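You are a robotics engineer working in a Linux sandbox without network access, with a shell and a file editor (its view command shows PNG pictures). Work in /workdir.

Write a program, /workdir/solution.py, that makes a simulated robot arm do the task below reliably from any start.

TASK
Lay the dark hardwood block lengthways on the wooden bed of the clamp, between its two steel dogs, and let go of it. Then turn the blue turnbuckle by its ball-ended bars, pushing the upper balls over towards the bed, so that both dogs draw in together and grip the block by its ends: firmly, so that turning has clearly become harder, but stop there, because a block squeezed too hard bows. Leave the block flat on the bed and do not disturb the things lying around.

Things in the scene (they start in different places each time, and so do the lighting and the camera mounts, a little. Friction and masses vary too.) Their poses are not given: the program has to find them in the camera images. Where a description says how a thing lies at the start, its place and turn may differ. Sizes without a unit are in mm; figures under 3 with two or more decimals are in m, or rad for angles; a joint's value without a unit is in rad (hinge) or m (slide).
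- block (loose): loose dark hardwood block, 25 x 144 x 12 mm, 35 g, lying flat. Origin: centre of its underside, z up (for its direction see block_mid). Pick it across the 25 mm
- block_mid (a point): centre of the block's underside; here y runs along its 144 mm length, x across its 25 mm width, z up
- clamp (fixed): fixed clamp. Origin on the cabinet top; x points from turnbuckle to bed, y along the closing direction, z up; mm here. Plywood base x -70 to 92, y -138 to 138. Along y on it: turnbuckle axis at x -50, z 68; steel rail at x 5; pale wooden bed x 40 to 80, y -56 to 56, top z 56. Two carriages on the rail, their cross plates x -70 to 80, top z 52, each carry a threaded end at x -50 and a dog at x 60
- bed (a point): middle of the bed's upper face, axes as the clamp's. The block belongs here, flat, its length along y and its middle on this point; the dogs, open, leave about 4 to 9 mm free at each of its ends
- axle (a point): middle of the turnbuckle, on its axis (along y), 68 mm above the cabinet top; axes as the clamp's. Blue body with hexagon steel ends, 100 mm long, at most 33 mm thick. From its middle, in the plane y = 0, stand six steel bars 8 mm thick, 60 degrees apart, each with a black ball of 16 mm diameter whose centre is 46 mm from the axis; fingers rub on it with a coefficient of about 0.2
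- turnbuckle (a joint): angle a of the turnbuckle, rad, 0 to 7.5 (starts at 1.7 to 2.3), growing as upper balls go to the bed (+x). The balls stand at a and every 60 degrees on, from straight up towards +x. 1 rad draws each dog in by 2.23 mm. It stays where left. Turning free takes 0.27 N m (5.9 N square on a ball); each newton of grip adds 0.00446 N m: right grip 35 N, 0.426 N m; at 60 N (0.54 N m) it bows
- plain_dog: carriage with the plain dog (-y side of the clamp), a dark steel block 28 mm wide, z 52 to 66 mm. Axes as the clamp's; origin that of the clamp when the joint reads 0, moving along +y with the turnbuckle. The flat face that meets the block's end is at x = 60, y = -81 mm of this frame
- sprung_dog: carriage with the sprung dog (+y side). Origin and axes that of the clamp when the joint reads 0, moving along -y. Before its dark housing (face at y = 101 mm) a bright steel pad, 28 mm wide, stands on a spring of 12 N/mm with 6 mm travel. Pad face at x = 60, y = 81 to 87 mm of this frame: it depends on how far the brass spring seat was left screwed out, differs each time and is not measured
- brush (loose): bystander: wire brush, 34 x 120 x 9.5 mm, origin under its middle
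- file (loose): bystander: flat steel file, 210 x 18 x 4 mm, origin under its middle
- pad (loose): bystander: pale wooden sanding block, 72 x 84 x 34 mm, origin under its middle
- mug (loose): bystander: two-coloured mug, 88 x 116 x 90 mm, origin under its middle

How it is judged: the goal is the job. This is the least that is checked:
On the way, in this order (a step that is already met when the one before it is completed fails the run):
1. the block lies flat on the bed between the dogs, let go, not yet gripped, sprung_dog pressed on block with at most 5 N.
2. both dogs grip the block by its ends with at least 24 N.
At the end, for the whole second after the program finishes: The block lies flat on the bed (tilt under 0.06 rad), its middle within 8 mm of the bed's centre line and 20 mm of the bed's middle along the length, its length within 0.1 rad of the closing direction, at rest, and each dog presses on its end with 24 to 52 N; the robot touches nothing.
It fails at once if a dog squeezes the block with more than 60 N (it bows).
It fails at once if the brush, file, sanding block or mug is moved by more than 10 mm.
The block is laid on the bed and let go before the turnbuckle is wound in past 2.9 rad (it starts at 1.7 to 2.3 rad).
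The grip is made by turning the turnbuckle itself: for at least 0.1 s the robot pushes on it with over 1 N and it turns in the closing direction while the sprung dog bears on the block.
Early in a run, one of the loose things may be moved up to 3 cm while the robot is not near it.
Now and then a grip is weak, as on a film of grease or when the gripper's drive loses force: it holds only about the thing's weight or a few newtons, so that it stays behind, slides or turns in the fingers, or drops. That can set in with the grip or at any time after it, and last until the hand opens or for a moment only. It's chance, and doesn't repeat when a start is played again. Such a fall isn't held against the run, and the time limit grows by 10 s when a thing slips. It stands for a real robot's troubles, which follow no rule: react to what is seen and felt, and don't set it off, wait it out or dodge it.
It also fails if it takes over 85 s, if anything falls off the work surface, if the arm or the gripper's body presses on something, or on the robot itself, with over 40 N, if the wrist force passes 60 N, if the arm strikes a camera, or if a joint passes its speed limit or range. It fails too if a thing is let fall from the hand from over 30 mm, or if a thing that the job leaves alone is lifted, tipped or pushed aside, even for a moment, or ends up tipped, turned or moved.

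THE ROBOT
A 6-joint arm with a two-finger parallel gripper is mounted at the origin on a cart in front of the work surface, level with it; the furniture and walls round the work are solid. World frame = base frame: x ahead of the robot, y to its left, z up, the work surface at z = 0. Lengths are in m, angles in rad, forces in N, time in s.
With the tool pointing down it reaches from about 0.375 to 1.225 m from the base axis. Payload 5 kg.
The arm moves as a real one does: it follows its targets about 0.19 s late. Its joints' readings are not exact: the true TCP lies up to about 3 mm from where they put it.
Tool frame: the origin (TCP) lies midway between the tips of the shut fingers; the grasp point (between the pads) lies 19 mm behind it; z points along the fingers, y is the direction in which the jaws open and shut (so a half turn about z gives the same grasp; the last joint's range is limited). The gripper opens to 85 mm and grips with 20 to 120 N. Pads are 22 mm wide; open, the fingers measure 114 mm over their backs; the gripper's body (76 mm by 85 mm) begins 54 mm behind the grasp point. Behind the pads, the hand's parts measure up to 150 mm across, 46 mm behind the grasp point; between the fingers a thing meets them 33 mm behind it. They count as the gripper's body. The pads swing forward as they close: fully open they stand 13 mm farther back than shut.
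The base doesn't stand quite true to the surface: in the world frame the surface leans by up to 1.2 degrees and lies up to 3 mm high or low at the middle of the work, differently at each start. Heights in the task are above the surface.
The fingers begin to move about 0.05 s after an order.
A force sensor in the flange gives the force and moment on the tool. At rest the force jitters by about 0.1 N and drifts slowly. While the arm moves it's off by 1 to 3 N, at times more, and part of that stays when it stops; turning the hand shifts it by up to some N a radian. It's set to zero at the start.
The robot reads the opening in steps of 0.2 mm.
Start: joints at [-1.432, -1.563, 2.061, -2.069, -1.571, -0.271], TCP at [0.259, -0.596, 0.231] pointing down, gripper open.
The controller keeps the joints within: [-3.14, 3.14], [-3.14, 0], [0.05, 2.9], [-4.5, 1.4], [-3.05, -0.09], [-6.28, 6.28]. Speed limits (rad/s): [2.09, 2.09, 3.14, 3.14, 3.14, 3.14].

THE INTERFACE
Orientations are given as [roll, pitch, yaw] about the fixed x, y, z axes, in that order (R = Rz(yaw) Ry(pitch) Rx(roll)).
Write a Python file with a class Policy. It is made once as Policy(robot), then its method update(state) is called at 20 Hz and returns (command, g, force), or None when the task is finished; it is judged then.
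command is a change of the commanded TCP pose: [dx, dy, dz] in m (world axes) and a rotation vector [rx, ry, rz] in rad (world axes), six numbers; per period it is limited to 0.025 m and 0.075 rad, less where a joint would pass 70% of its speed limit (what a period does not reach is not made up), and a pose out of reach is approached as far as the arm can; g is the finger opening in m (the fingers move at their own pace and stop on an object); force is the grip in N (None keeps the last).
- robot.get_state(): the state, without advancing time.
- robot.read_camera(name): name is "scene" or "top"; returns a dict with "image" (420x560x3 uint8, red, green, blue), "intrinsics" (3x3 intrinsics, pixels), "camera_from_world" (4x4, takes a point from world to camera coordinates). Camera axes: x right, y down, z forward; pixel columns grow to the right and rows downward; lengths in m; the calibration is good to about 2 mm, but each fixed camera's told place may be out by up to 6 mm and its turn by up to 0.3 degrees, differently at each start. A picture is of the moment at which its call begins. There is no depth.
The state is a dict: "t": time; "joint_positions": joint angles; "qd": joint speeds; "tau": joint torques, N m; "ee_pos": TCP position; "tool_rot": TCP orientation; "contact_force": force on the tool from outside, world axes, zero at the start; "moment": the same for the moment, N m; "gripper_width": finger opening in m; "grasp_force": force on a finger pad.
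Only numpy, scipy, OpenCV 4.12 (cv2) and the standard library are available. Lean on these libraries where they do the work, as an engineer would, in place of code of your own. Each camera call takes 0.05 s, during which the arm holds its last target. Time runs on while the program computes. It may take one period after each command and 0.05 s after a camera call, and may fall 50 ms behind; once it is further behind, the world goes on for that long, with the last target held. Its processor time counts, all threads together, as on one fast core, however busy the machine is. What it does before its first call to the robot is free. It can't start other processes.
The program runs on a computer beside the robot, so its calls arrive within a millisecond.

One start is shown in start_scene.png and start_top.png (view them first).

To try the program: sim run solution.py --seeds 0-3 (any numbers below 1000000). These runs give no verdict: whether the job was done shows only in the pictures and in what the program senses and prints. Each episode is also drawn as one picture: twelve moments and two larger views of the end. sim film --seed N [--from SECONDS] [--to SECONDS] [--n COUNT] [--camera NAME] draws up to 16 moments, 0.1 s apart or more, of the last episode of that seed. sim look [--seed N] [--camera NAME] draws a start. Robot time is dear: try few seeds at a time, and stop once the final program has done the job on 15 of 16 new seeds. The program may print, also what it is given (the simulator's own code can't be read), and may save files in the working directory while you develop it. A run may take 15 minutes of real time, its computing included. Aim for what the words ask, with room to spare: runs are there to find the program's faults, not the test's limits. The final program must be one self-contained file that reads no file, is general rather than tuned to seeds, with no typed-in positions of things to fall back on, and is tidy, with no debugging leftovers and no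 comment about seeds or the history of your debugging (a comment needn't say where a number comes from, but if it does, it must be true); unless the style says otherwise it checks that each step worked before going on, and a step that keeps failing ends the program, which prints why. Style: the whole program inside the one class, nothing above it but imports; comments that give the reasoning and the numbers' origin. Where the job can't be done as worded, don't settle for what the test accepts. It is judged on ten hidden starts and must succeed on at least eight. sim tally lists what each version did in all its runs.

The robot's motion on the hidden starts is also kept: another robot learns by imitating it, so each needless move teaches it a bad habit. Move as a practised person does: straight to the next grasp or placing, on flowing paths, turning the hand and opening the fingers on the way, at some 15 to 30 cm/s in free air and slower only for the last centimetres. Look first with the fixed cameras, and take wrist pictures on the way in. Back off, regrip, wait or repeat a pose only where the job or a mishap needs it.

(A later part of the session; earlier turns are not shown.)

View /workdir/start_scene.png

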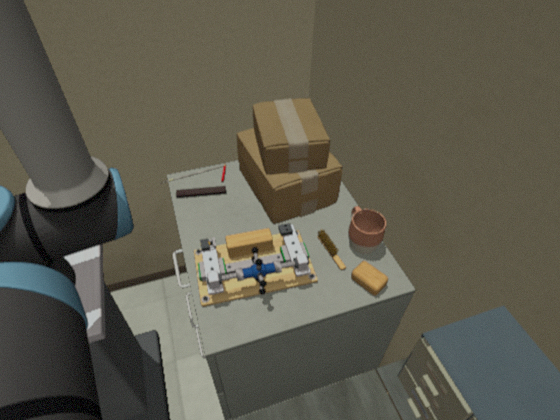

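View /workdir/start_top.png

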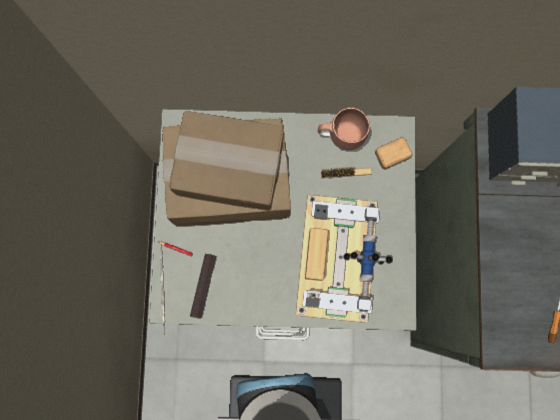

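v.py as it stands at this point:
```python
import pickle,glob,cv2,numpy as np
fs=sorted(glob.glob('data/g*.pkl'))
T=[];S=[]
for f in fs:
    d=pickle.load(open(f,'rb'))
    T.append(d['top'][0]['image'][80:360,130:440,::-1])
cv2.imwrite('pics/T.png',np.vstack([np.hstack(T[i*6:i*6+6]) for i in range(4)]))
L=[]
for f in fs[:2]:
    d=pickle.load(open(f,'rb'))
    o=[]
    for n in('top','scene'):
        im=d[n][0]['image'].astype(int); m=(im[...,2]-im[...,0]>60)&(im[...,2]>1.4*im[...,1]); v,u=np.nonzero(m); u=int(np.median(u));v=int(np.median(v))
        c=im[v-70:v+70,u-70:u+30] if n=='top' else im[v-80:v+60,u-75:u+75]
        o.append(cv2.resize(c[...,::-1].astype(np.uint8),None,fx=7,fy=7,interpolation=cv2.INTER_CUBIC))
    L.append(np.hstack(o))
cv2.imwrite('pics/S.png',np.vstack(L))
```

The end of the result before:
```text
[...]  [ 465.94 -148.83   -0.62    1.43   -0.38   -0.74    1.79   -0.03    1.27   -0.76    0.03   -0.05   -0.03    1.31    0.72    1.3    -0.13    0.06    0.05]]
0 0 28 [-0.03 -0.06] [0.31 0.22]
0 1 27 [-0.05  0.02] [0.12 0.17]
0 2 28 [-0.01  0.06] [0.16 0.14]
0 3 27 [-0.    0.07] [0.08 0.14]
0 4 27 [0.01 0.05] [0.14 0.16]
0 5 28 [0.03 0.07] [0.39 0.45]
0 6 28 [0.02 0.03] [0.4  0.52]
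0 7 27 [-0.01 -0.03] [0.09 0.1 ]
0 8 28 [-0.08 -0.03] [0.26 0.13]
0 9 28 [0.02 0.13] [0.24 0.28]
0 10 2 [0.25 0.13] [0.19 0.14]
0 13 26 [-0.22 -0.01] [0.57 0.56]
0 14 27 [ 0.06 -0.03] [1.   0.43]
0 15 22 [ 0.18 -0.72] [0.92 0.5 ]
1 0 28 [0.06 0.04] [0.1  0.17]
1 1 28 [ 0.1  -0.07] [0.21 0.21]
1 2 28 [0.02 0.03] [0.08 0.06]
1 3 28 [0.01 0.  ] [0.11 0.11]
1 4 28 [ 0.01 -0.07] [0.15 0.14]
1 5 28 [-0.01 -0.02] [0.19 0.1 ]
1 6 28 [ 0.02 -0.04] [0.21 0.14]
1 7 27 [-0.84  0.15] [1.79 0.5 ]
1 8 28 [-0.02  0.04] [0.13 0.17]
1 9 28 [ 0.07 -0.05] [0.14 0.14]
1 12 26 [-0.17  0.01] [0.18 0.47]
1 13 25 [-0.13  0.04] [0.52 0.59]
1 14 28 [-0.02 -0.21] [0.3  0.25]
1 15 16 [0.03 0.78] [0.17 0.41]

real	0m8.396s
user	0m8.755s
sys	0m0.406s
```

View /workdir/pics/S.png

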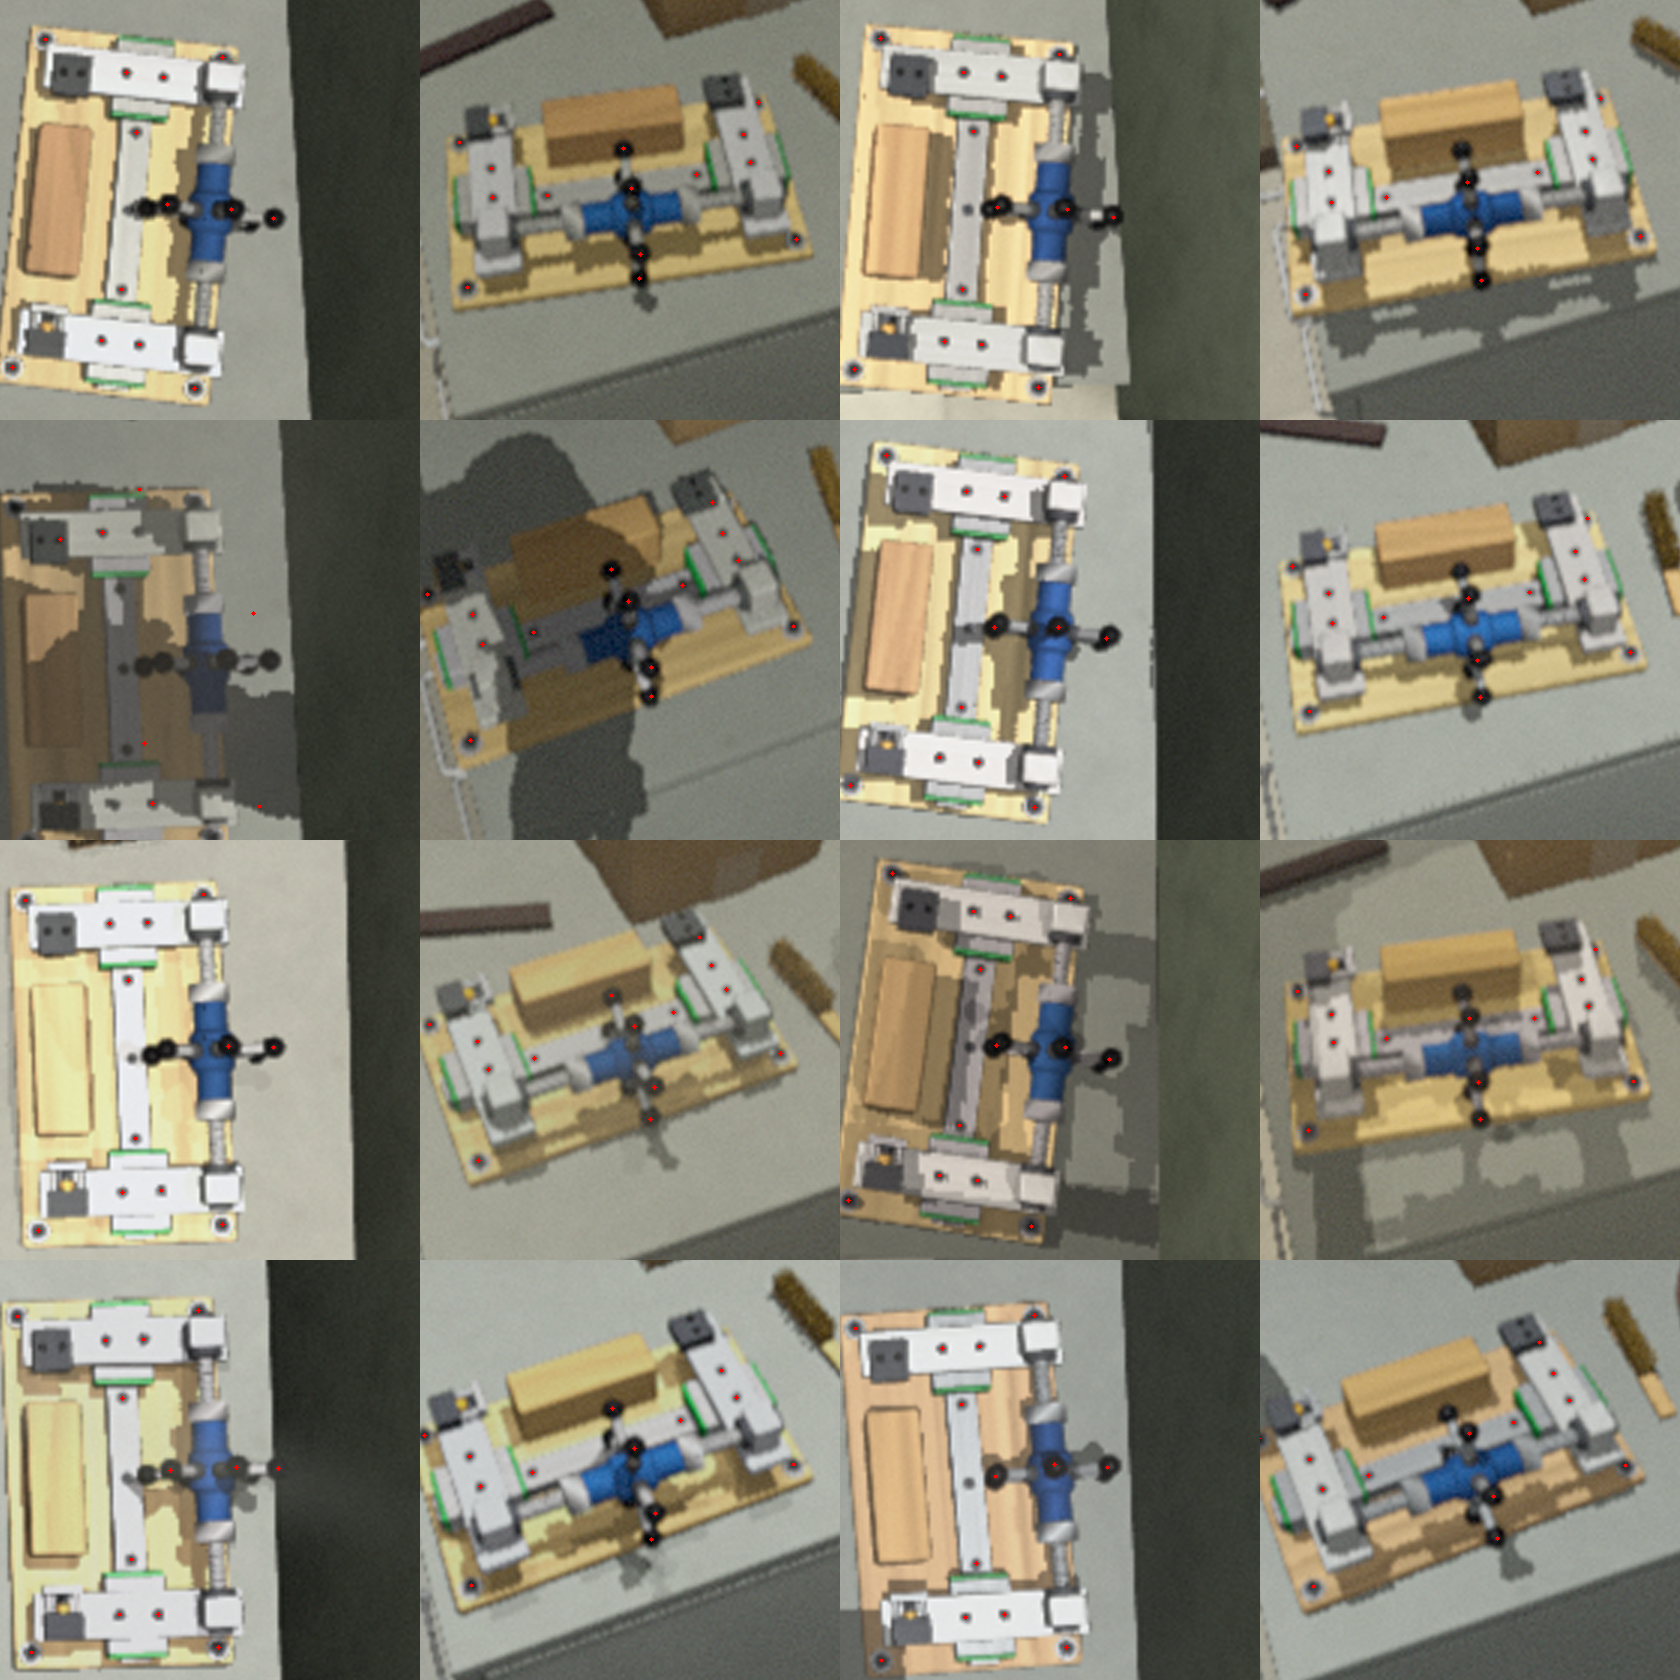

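```bash
cd /workdir; cat > v.py <<'E'
import pickle,glob,cv2,numpy as np
fs=sorted(glob.glob('data/g*.pkl'))
R=[]
for i in (1,4,5,7,12,15,18,11):
    d=pickle.load(open(fs[i],'rb'));o=[]
    for n,(y,x) in(('top',(215,140)),('scene',(140,150))):
        im=d[n][0]['image'][y:y+120,x:x+130].astype(np.float32)
        L=np.log(im+10);f=cv2.GaussianBlur(L[...,0]-2*L[...,1]+L[...,2],(0,0),.8);f2=cv2.GaussianBlur(L[...,0]-L[...,1],(0,0),.8)
        o+=[im[...,::-1]*1.3,np.dstack([128+f*400]*3),np.dstack([128+f2*400]*3)]
    R.append(np.hstack(o))
cv2.imwrite('pics/S.png',cv2.resize(np.clip(np.vstack(R),0,255).astype(np.uint8),None,fx=2,fy=2,interpolation=cv2.INTER_NEAREST))
E
python3 v.py
```

View /workdir/pics/S.png

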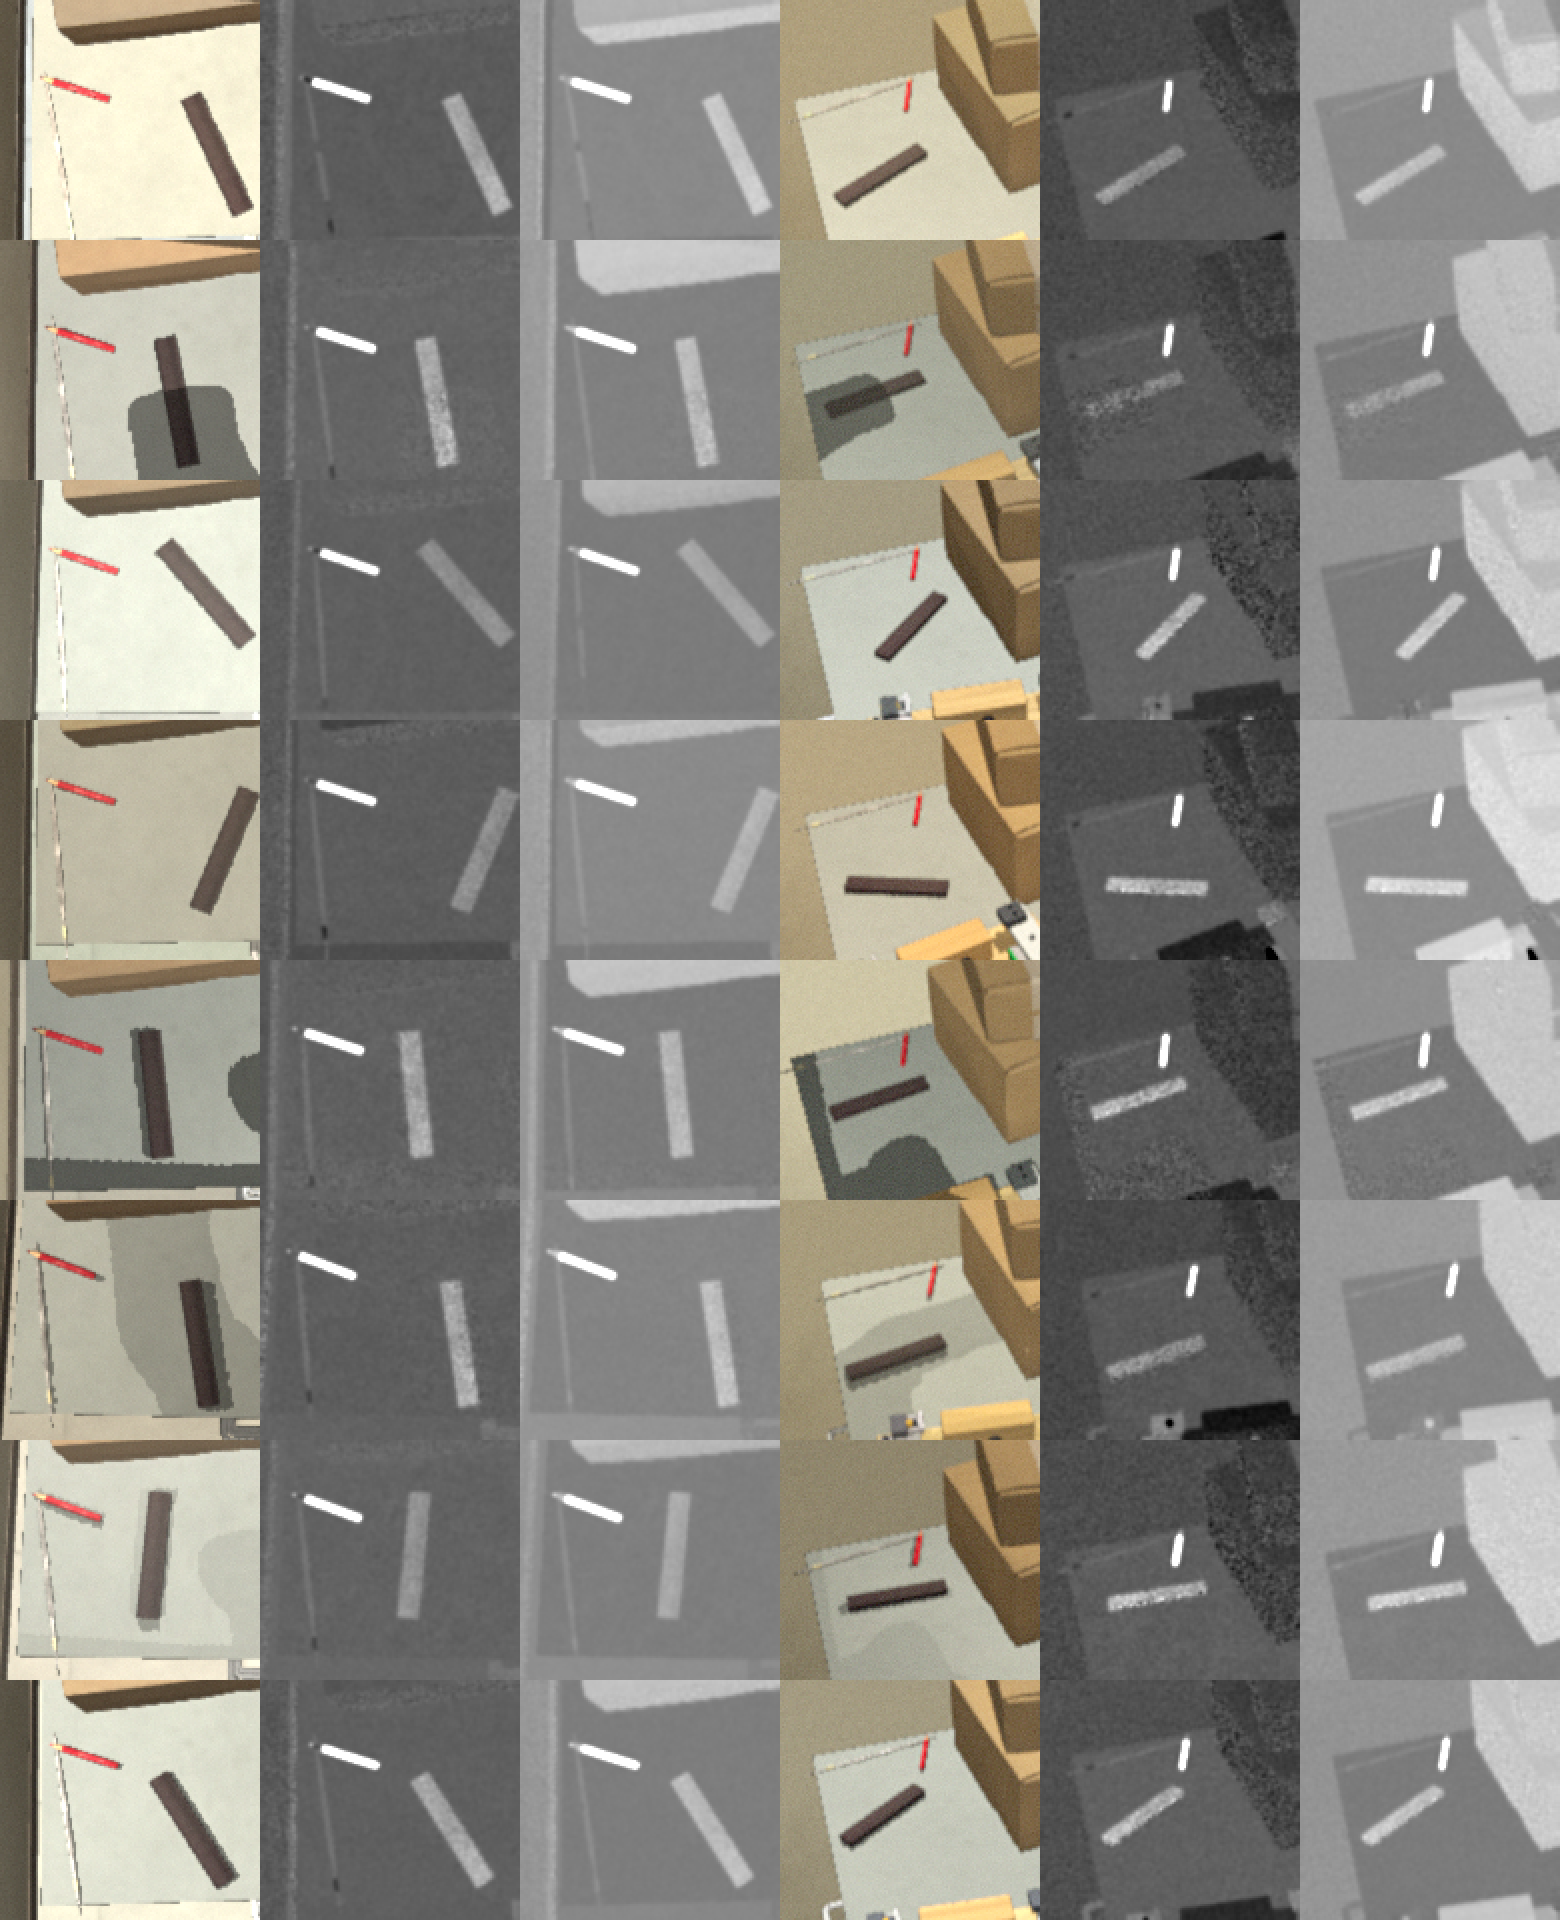

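```bash
cd /workdir; mkdir -p logs; cat > exp.py <<'E'
import pickle,cv2,numpy as np
from scipy.optimize import least_squares
from scipy.spatial.transform import Rotation as Rot
from scipy.ndimage import map_coordinates
def proj(c,P,e=np.zeros(6)):
    T=c['camera_from_world'];q=P@T[:3,:3].T+T[:3,3]
    q=q+e[:3]+np.cross(e[3:],q)
    q=q@c['intrinsics'].T;return q[...,:2]/q[...,2:]
def back(c,uv,z):
    T=np.linalg.inv(c['camera_from_world']);d=T[:3,:3]@np.linalg.solve(c['intrinsics'],[*uv,1]);return T[:3,3]+d*(z-T[2,3])/d[2]
G=np.array([5,59.5,30, 5,14,104,55, 80,-58,126,17.5])
def marks(a):
    L=[(G[0],s*G[1],G[2]) for s in(1,-1)]+[(G[3]+t*G[4],s*(G[5]-2.23*a),G[6]) for s in(1,-1) for t in(1,-1)]+[(x,s*G[9],G[10]) for x in G[7:9] for s in(1,-1)]
    L+=[(-50+46*np.sin(a+k*np.pi/3),0,68+46*np.cos(a+k*np.pi/3)) for k in range(6)]
    return np.array(L)/1e3
def world(p,L): return Rot.from_rotvec([p[4],p[5],0]).apply(Rot.from_euler('z',p[3]).apply(L))+p[:3]
def dog(g,s): return cv2.GaussianBlur(g,(0,0),2*s)-cv2.GaussianBlur(g,(0,0),s)
def peak(m,uv,r=2):
    u,v=np.round(uv).astype(int);w=m[v-r:v+r+1,u-r:u+r+1];j,i=np.unravel_index(w.argmax(),w.shape);u+=i-r;v+=j-r
    w=m[v-1:v+2,u-1:u+2]
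    if w.argmax()!=4: return None
    return np.array([u+.5*(w[1,0]-w[1,2])/(w[1,0]-2*w[1,1]+w[1,2]),v+.5*(w[0,1]-w[2,1])/(w[0,1]-2*w[1,1]+w[2,1])])
def clamp(d):
    obs=[]
    for ci,n in enumerate(('top','scene')):
        c=d[n];im=c['image'].astype(np.float32);b=cv2.GaussianBlur(im,(0,0),1)
        m=((b[...,2]>1.45*b[...,0]+8)&(b[...,2]>1.25*b[...,1])).astype(np.uint8)
        m=cv2.morphologyEx(m,cv2.MORPH_CLOSE,np.ones((7,7)))
        k,lab,st,ce=cv2.connectedComponentsWithStats(m);i=1+st[1:,4].argmax()
        ax=back(c,ce[i],.068)
        g=np.log(im.mean(2)+20);S=dog(g,1.0);B=dog(g,2.2);best=[]
        dx=np.mgrid[-8:9:1.,-8:9:1.].reshape(2,-1).T/1e3
        for yaw in np.pi/2+np.arange(-.4,.4,.01):
            L=Rot.from_euler('z',yaw).apply(marks(2)[:10]-[-.05,0,.068])+ax
            uv=proj(c,L[None]+np.c_[dx,0*dx[:,0]][:,None])
            s=np.minimum(map_coordinates(S,[uv[...,1],uv[...,0]],order=1),.15).sum(1);j=s.argmax();best.append((s[j],yaw,*dx[j]))
        s,yaw,x,y=max(best);p=np.r_[ax+[x,y,0]-Rot.from_euler('z',yaw).apply([-.05,0,.068]),yaw,0,0]
        A=np.arange(1.5,2.55,.02)
        a=A[np.argmax([map_coordinates(B,proj(c,world(p,marks(a)[10:])).T[::-1],order=1).sum() for a in A])]
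        L=marks(a);uv=proj(c,world(p,L))
        for j in range(16):
            if j>=10 and (L[j,2]<.06 if ci==0 else (L[j,2]-.068)-(L[j,0]+.05)<-.01):continue
            q=peak(S if j<10 else B,uv[j])
            if q is not None: obs.append((ci,j,*q))
    o=np.array(obs)
    def res(p):
        W=world(p,marks(p[6]));r=[]
        for ci,n in enumerate(('top','scene')):
            k=o[o[:,0]==ci];r.append((proj(d[n],W[k[:,1].astype(int)],p[7+6*ci:13+6*ci])-k[:,2:]).ravel()/.3)
        return np.r_[np.concatenate(r),p[2]/.003,p[4:6]/.01,p[7:]/np.tile([.0035]*3+[.003]*3,2)]
    return least_squares(res,np.r_[p,a,np.zeros(12)],loss='soft_l1',x_scale='jac',max_nfev=30).x
class Policy:
    def __init__(s,r): s.r=r;s.gen=s.run();s.log=[];s.pics=[];s.tag=''
    def update(s,st):
        s.st=st
        c=next(s.gen,None)
        s.log.append(dict(st,cmd=s.p.copy(),yaw=s.yaw,tag=s.tag))
        if c is None: pickle.dump((s.log,s.pics,s.P),open('/workdir/logs/exp%d.pkl'%int(s.P[0]*1e4),'wb'))
        return c
    def look(s):
        d={n:s.r.read_camera(n) for n in('top','scene')};d['st']=s.st;s.pics.append(d);return d
    def step(s,p,yaw=None):
        yaw=s.yaw if yaw is None else yaw
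        c=np.r_[p-s.p,0,0,yaw-s.yaw];s.p=np.array(p);s.yaw=yaw
        return c,s.g,s.f
    def go(s,p,T,yaw=None):
        p0=s.p;y0=s.yaw;yaw=y0 if yaw is None else yaw;n=int(T*20)
        for i in range(1,n+1):
            u=i/n;u=u*u*(3-2*u);yield s.step(p0+(p-p0)*u,y0+(yaw-y0)*u)
    def wait(s,T):
        for i in range(int(T*20)): yield s.step(s.p)
    def touch(s,v,lim):
        yield from s.wait(.3)
        f0=s.st['contact_force'][2]
        for i in range(100):
            if s.st['contact_force'][2]-f0>lim:break
            yield s.step(s.p-[0,0,v/20])
        print('touch',s.st['t'],s.st['ee_pos'],s.p)
    def run(s):
        s.p=s.st['ee_pos'].copy();s.yaw=s.st['tool_rot'][2];s.g=.05;s.f=40
        d=s.look();P=s.P=clamp(d);print(P.round(4))
        L=np.log(d['top']['image'].astype(np.float32)+10);f=cv2.GaussianBlur(L[...,0]-2*L[...,1]+L[...,2],(0,0),1)
        m=((f>.05)&(d['top']['image'].max(2)<120)).astype(np.uint8)
        for c in cv2.findContours(m,cv2.RETR_LIST,cv2.CHAIN_APPROX_NONE)[0]:
            r=cv2.minAreaRect(c)
            if 55<max(r[1])<72 and 7<min(r[1])<15: break
        B=np.array([back(d['top'],q,.01) for q in cv2.boxPoints(r)]);b=B.mean(0)
        b[:2]+=(back(d['top'],proj(d['top'],b),.01)-back(d['top'],proj(d['top'],b,P[7:13]),.01))[:2]
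        e=max(B[1]-B[0],B[2]-B[1],key=np.linalg.norm);by=np.arctan(e[1]/e[0]);print(b,by)
        s.tag='fly';yield from s.go(np.r_[b[:2],.18],3.5,by)
        s.look()
        yield from s.go(np.r_[b[:2],.012],1.2);yield from s.wait(.3);s.look()
        s.tag='touch';yield from s.touch(.015,4)
        z=s.st['ee_pos'][2]
        yield from s.go(np.r_[b[:2],z+.004],.2);yield from s.wait(.2)
        s.tag='close';s.g=0;yield from s.wait(1);s.look()
        s.tag='lift';yield from s.go(np.r_[b[:2],.1],1);yield from s.wait(.4);s.look()
        cy=P[3]-np.pi/2
        s.tag='carry';yield from s.go(world(P,[.06,.0015,.09]),1.5,cy);yield from s.wait(.4);s.look()
        yield from s.go(world(P,[.06,.0015,.074]),.5,cy);yield from s.wait(.4);s.look()
        s.tag='place';yield from s.touch(.015,4)
        zb=s.st['ee_pos'][2];yield from s.go(np.r_[s.p[:2],zb],.1);yield from s.wait(.3);s.look()
        dz=zb-world(P,[.06,0,.058])[2];print('dz',dz)
        s.tag='open';s.g=.045;yield from s.wait(.6)
        yield from s.go(world(P,[.06,0,.15]),.8);s.g=0
        a=(P[6]+np.radians(55))%(np.pi/3)-np.radians(55)
        W=lambda x,z:world(P,[x-.05,0,z+.068+dz])
        for k in range(2):
            x=.046*np.sin(a)-.016-.006
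            s.tag='back';yield from s.go(W(x,.068),1);yield from s.go(W(x,.046*np.cos(a)-.006),.6);yield from s.wait(.4);s.look()
            s.tag='push%d'%k;yield from s.go(W(x+.006,.046*np.cos(a)-.006),.4)
            for t in np.arange(a,np.radians(20),.025): yield s.step(W(.046*np.sin(t)-.016,.046*np.cos(t)-.006))
            s.tag='hold';yield from s.wait(.7);s.look()
            s.tag='off';yield from s.go(W(.046*np.sin(t)-.02,.046*np.cos(t)-.006),.3);yield from s.wait(.5)
            yield from s.go(W(.046*np.sin(t)-.02,.068),.5)
            a=np.radians(-40)
        for k in range(2):
            x=.046*np.sin(a)-.016-.006
            s.tag='back';yield from s.go(W(x,.088),1);yield from s.go(W(x,.046*np.cos(a)+.03),.6);yield from s.wait(.4)
            s.tag='air%d'%k;yield from s.go(W(x+.006,.046*np.cos(a)+.03),.4)
            for t in np.arange(a,np.radians(20),.025*(k+1)): yield s.step(W(.046*np.sin(t)-.016,.046*np.cos(t)+.03))
            s.tag='hold';yield from s.wait(.7)
        s.look()
E
sim run exp.py --seeds 1; ls logs pics
```

```text
seed 1: stopped at 6.76 s: the force at the wrist passed 60 N (6.76 s, 0.07 s of it while the program computed)
  peaks (forces smoothed over 0.04 s; joint_speed as a share of its limit): {'wrist_N': 61.42, 'joint_speed': 0.33}
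  printed:
    [ 5.1940e-01 -1.0880e-01 -1.1000e-03  1.5621e+00 -1.0000e-04  1.3500e-02
      1.8691e+00 -2.2000e-03  1.7000e-03  1.5000e-03 -1.9000e-03 -1.9000e-03
     -3.0000e-04  2.2000e-03  7.0000e-04 -1.2000e-03 -4.0000e-04  1.1000e-03
      6.0000e-04]
    [0.47581697 0.10740356 0.01      ] -0.41374805175485946
    touch 6.725 [ 0.47602362  0.10733135 -0.00080861] [ 0.47581697  0.10740356 -0.00375   ]
seed 1 drawn, picture: /workdir/pics/film_29_1.png
1 run
logs:

pics:
S.png
T.png
film_29_1.png
```

```bash
cd /workdir; python3 - <<'E'
s=open('exp.py').read()
s=s.replace("yield s.step(s.p-[0,0,v/20])","print(s.st['t'],(s.st['ee_pos'][2]*1e3).round(2),(s.p[2]*1e3).round(2),s.st['contact_force'].round(1)) if s.st['contact_force'][2]-f0>1 else 0\n            yield s.step(s.p-[0,0,v/20])")
s=s.replace("s.touch(.015,4)","s.touch(.004,3)").replace("np.r_[b[:2],.012]","np.r_[b[:2],.004]").replace("[.06,.0015,.074]","[.06,.0015,.066]").replace("s.st['ee_pos'],s.p)","s.st['ee_pos'],s.p,s.st['contact_force'])")
s=s.replace("yield from s.go(np.r_[b[:2],z+.004],.2)","yield s.step(np.r_[b[:2],z+.004])").replace("yield from s.go(np.r_[s.p[:2],zb],.1)","yield s.step(np.r_[s.p[:2],zb+.0003])")
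s=s.replace("if c is None: pickle","if c is None or s.tag in('touch','place') and s.st['contact_force'][2]>8: pickle")
open('exp.py','w').write(s)
E
sim run exp.py --seeds 1; ls logs pics
```

```text
seed 1: ran (39.03 s, 0.07 s of it while the program computed)
  peaks (forces smoothed over 0.04 s; joint_speed as a share of its limit): {'wrist_N': 51.17, 'joint_speed': 0.33}
  printed:
    [ 5.1940e-01 -1.0880e-01 -1.1000e-03  1.5621e+00 -1.0000e-04  1.3500e-02
      1.8691e+00 -2.2000e-03  1.7000e-03  1.5000e-03 -1.9000e-03 -1.9000e-03
     -3.0000e-04  2.2000e-03  7.0000e-04 -1.2000e-03 -4.0000e-04  1.1000e-03
      6.0000e-04]
    [0.47581697 0.10740356 0.01      ] -0.41374805175485946
    6.925 -0.26 -1.0 [1.8 3.9 1.7]
    touch 6.975 [ 4.75850617e-01  1.07393215e-01 -4.21999125e-04] [ 0.47581697  0.10740356 -0.0012    ] [-2.02950635  4.19462646 10.39509422]
    touch 13.975 [ 0.51960325 -0.04892346  0.06259309] [ 0.51927703 -0.04881178  0.06154082] [-3.5745244   7.84677372 14.71460042]
    dz 0.005671736260219294
seed 1 drawn, picture: /workdir/pics/film_30_1.png
1 run
logs:
exp5193.pkl

pics:
S.png
T.png
film_29_1.png
film_30_1.png
```

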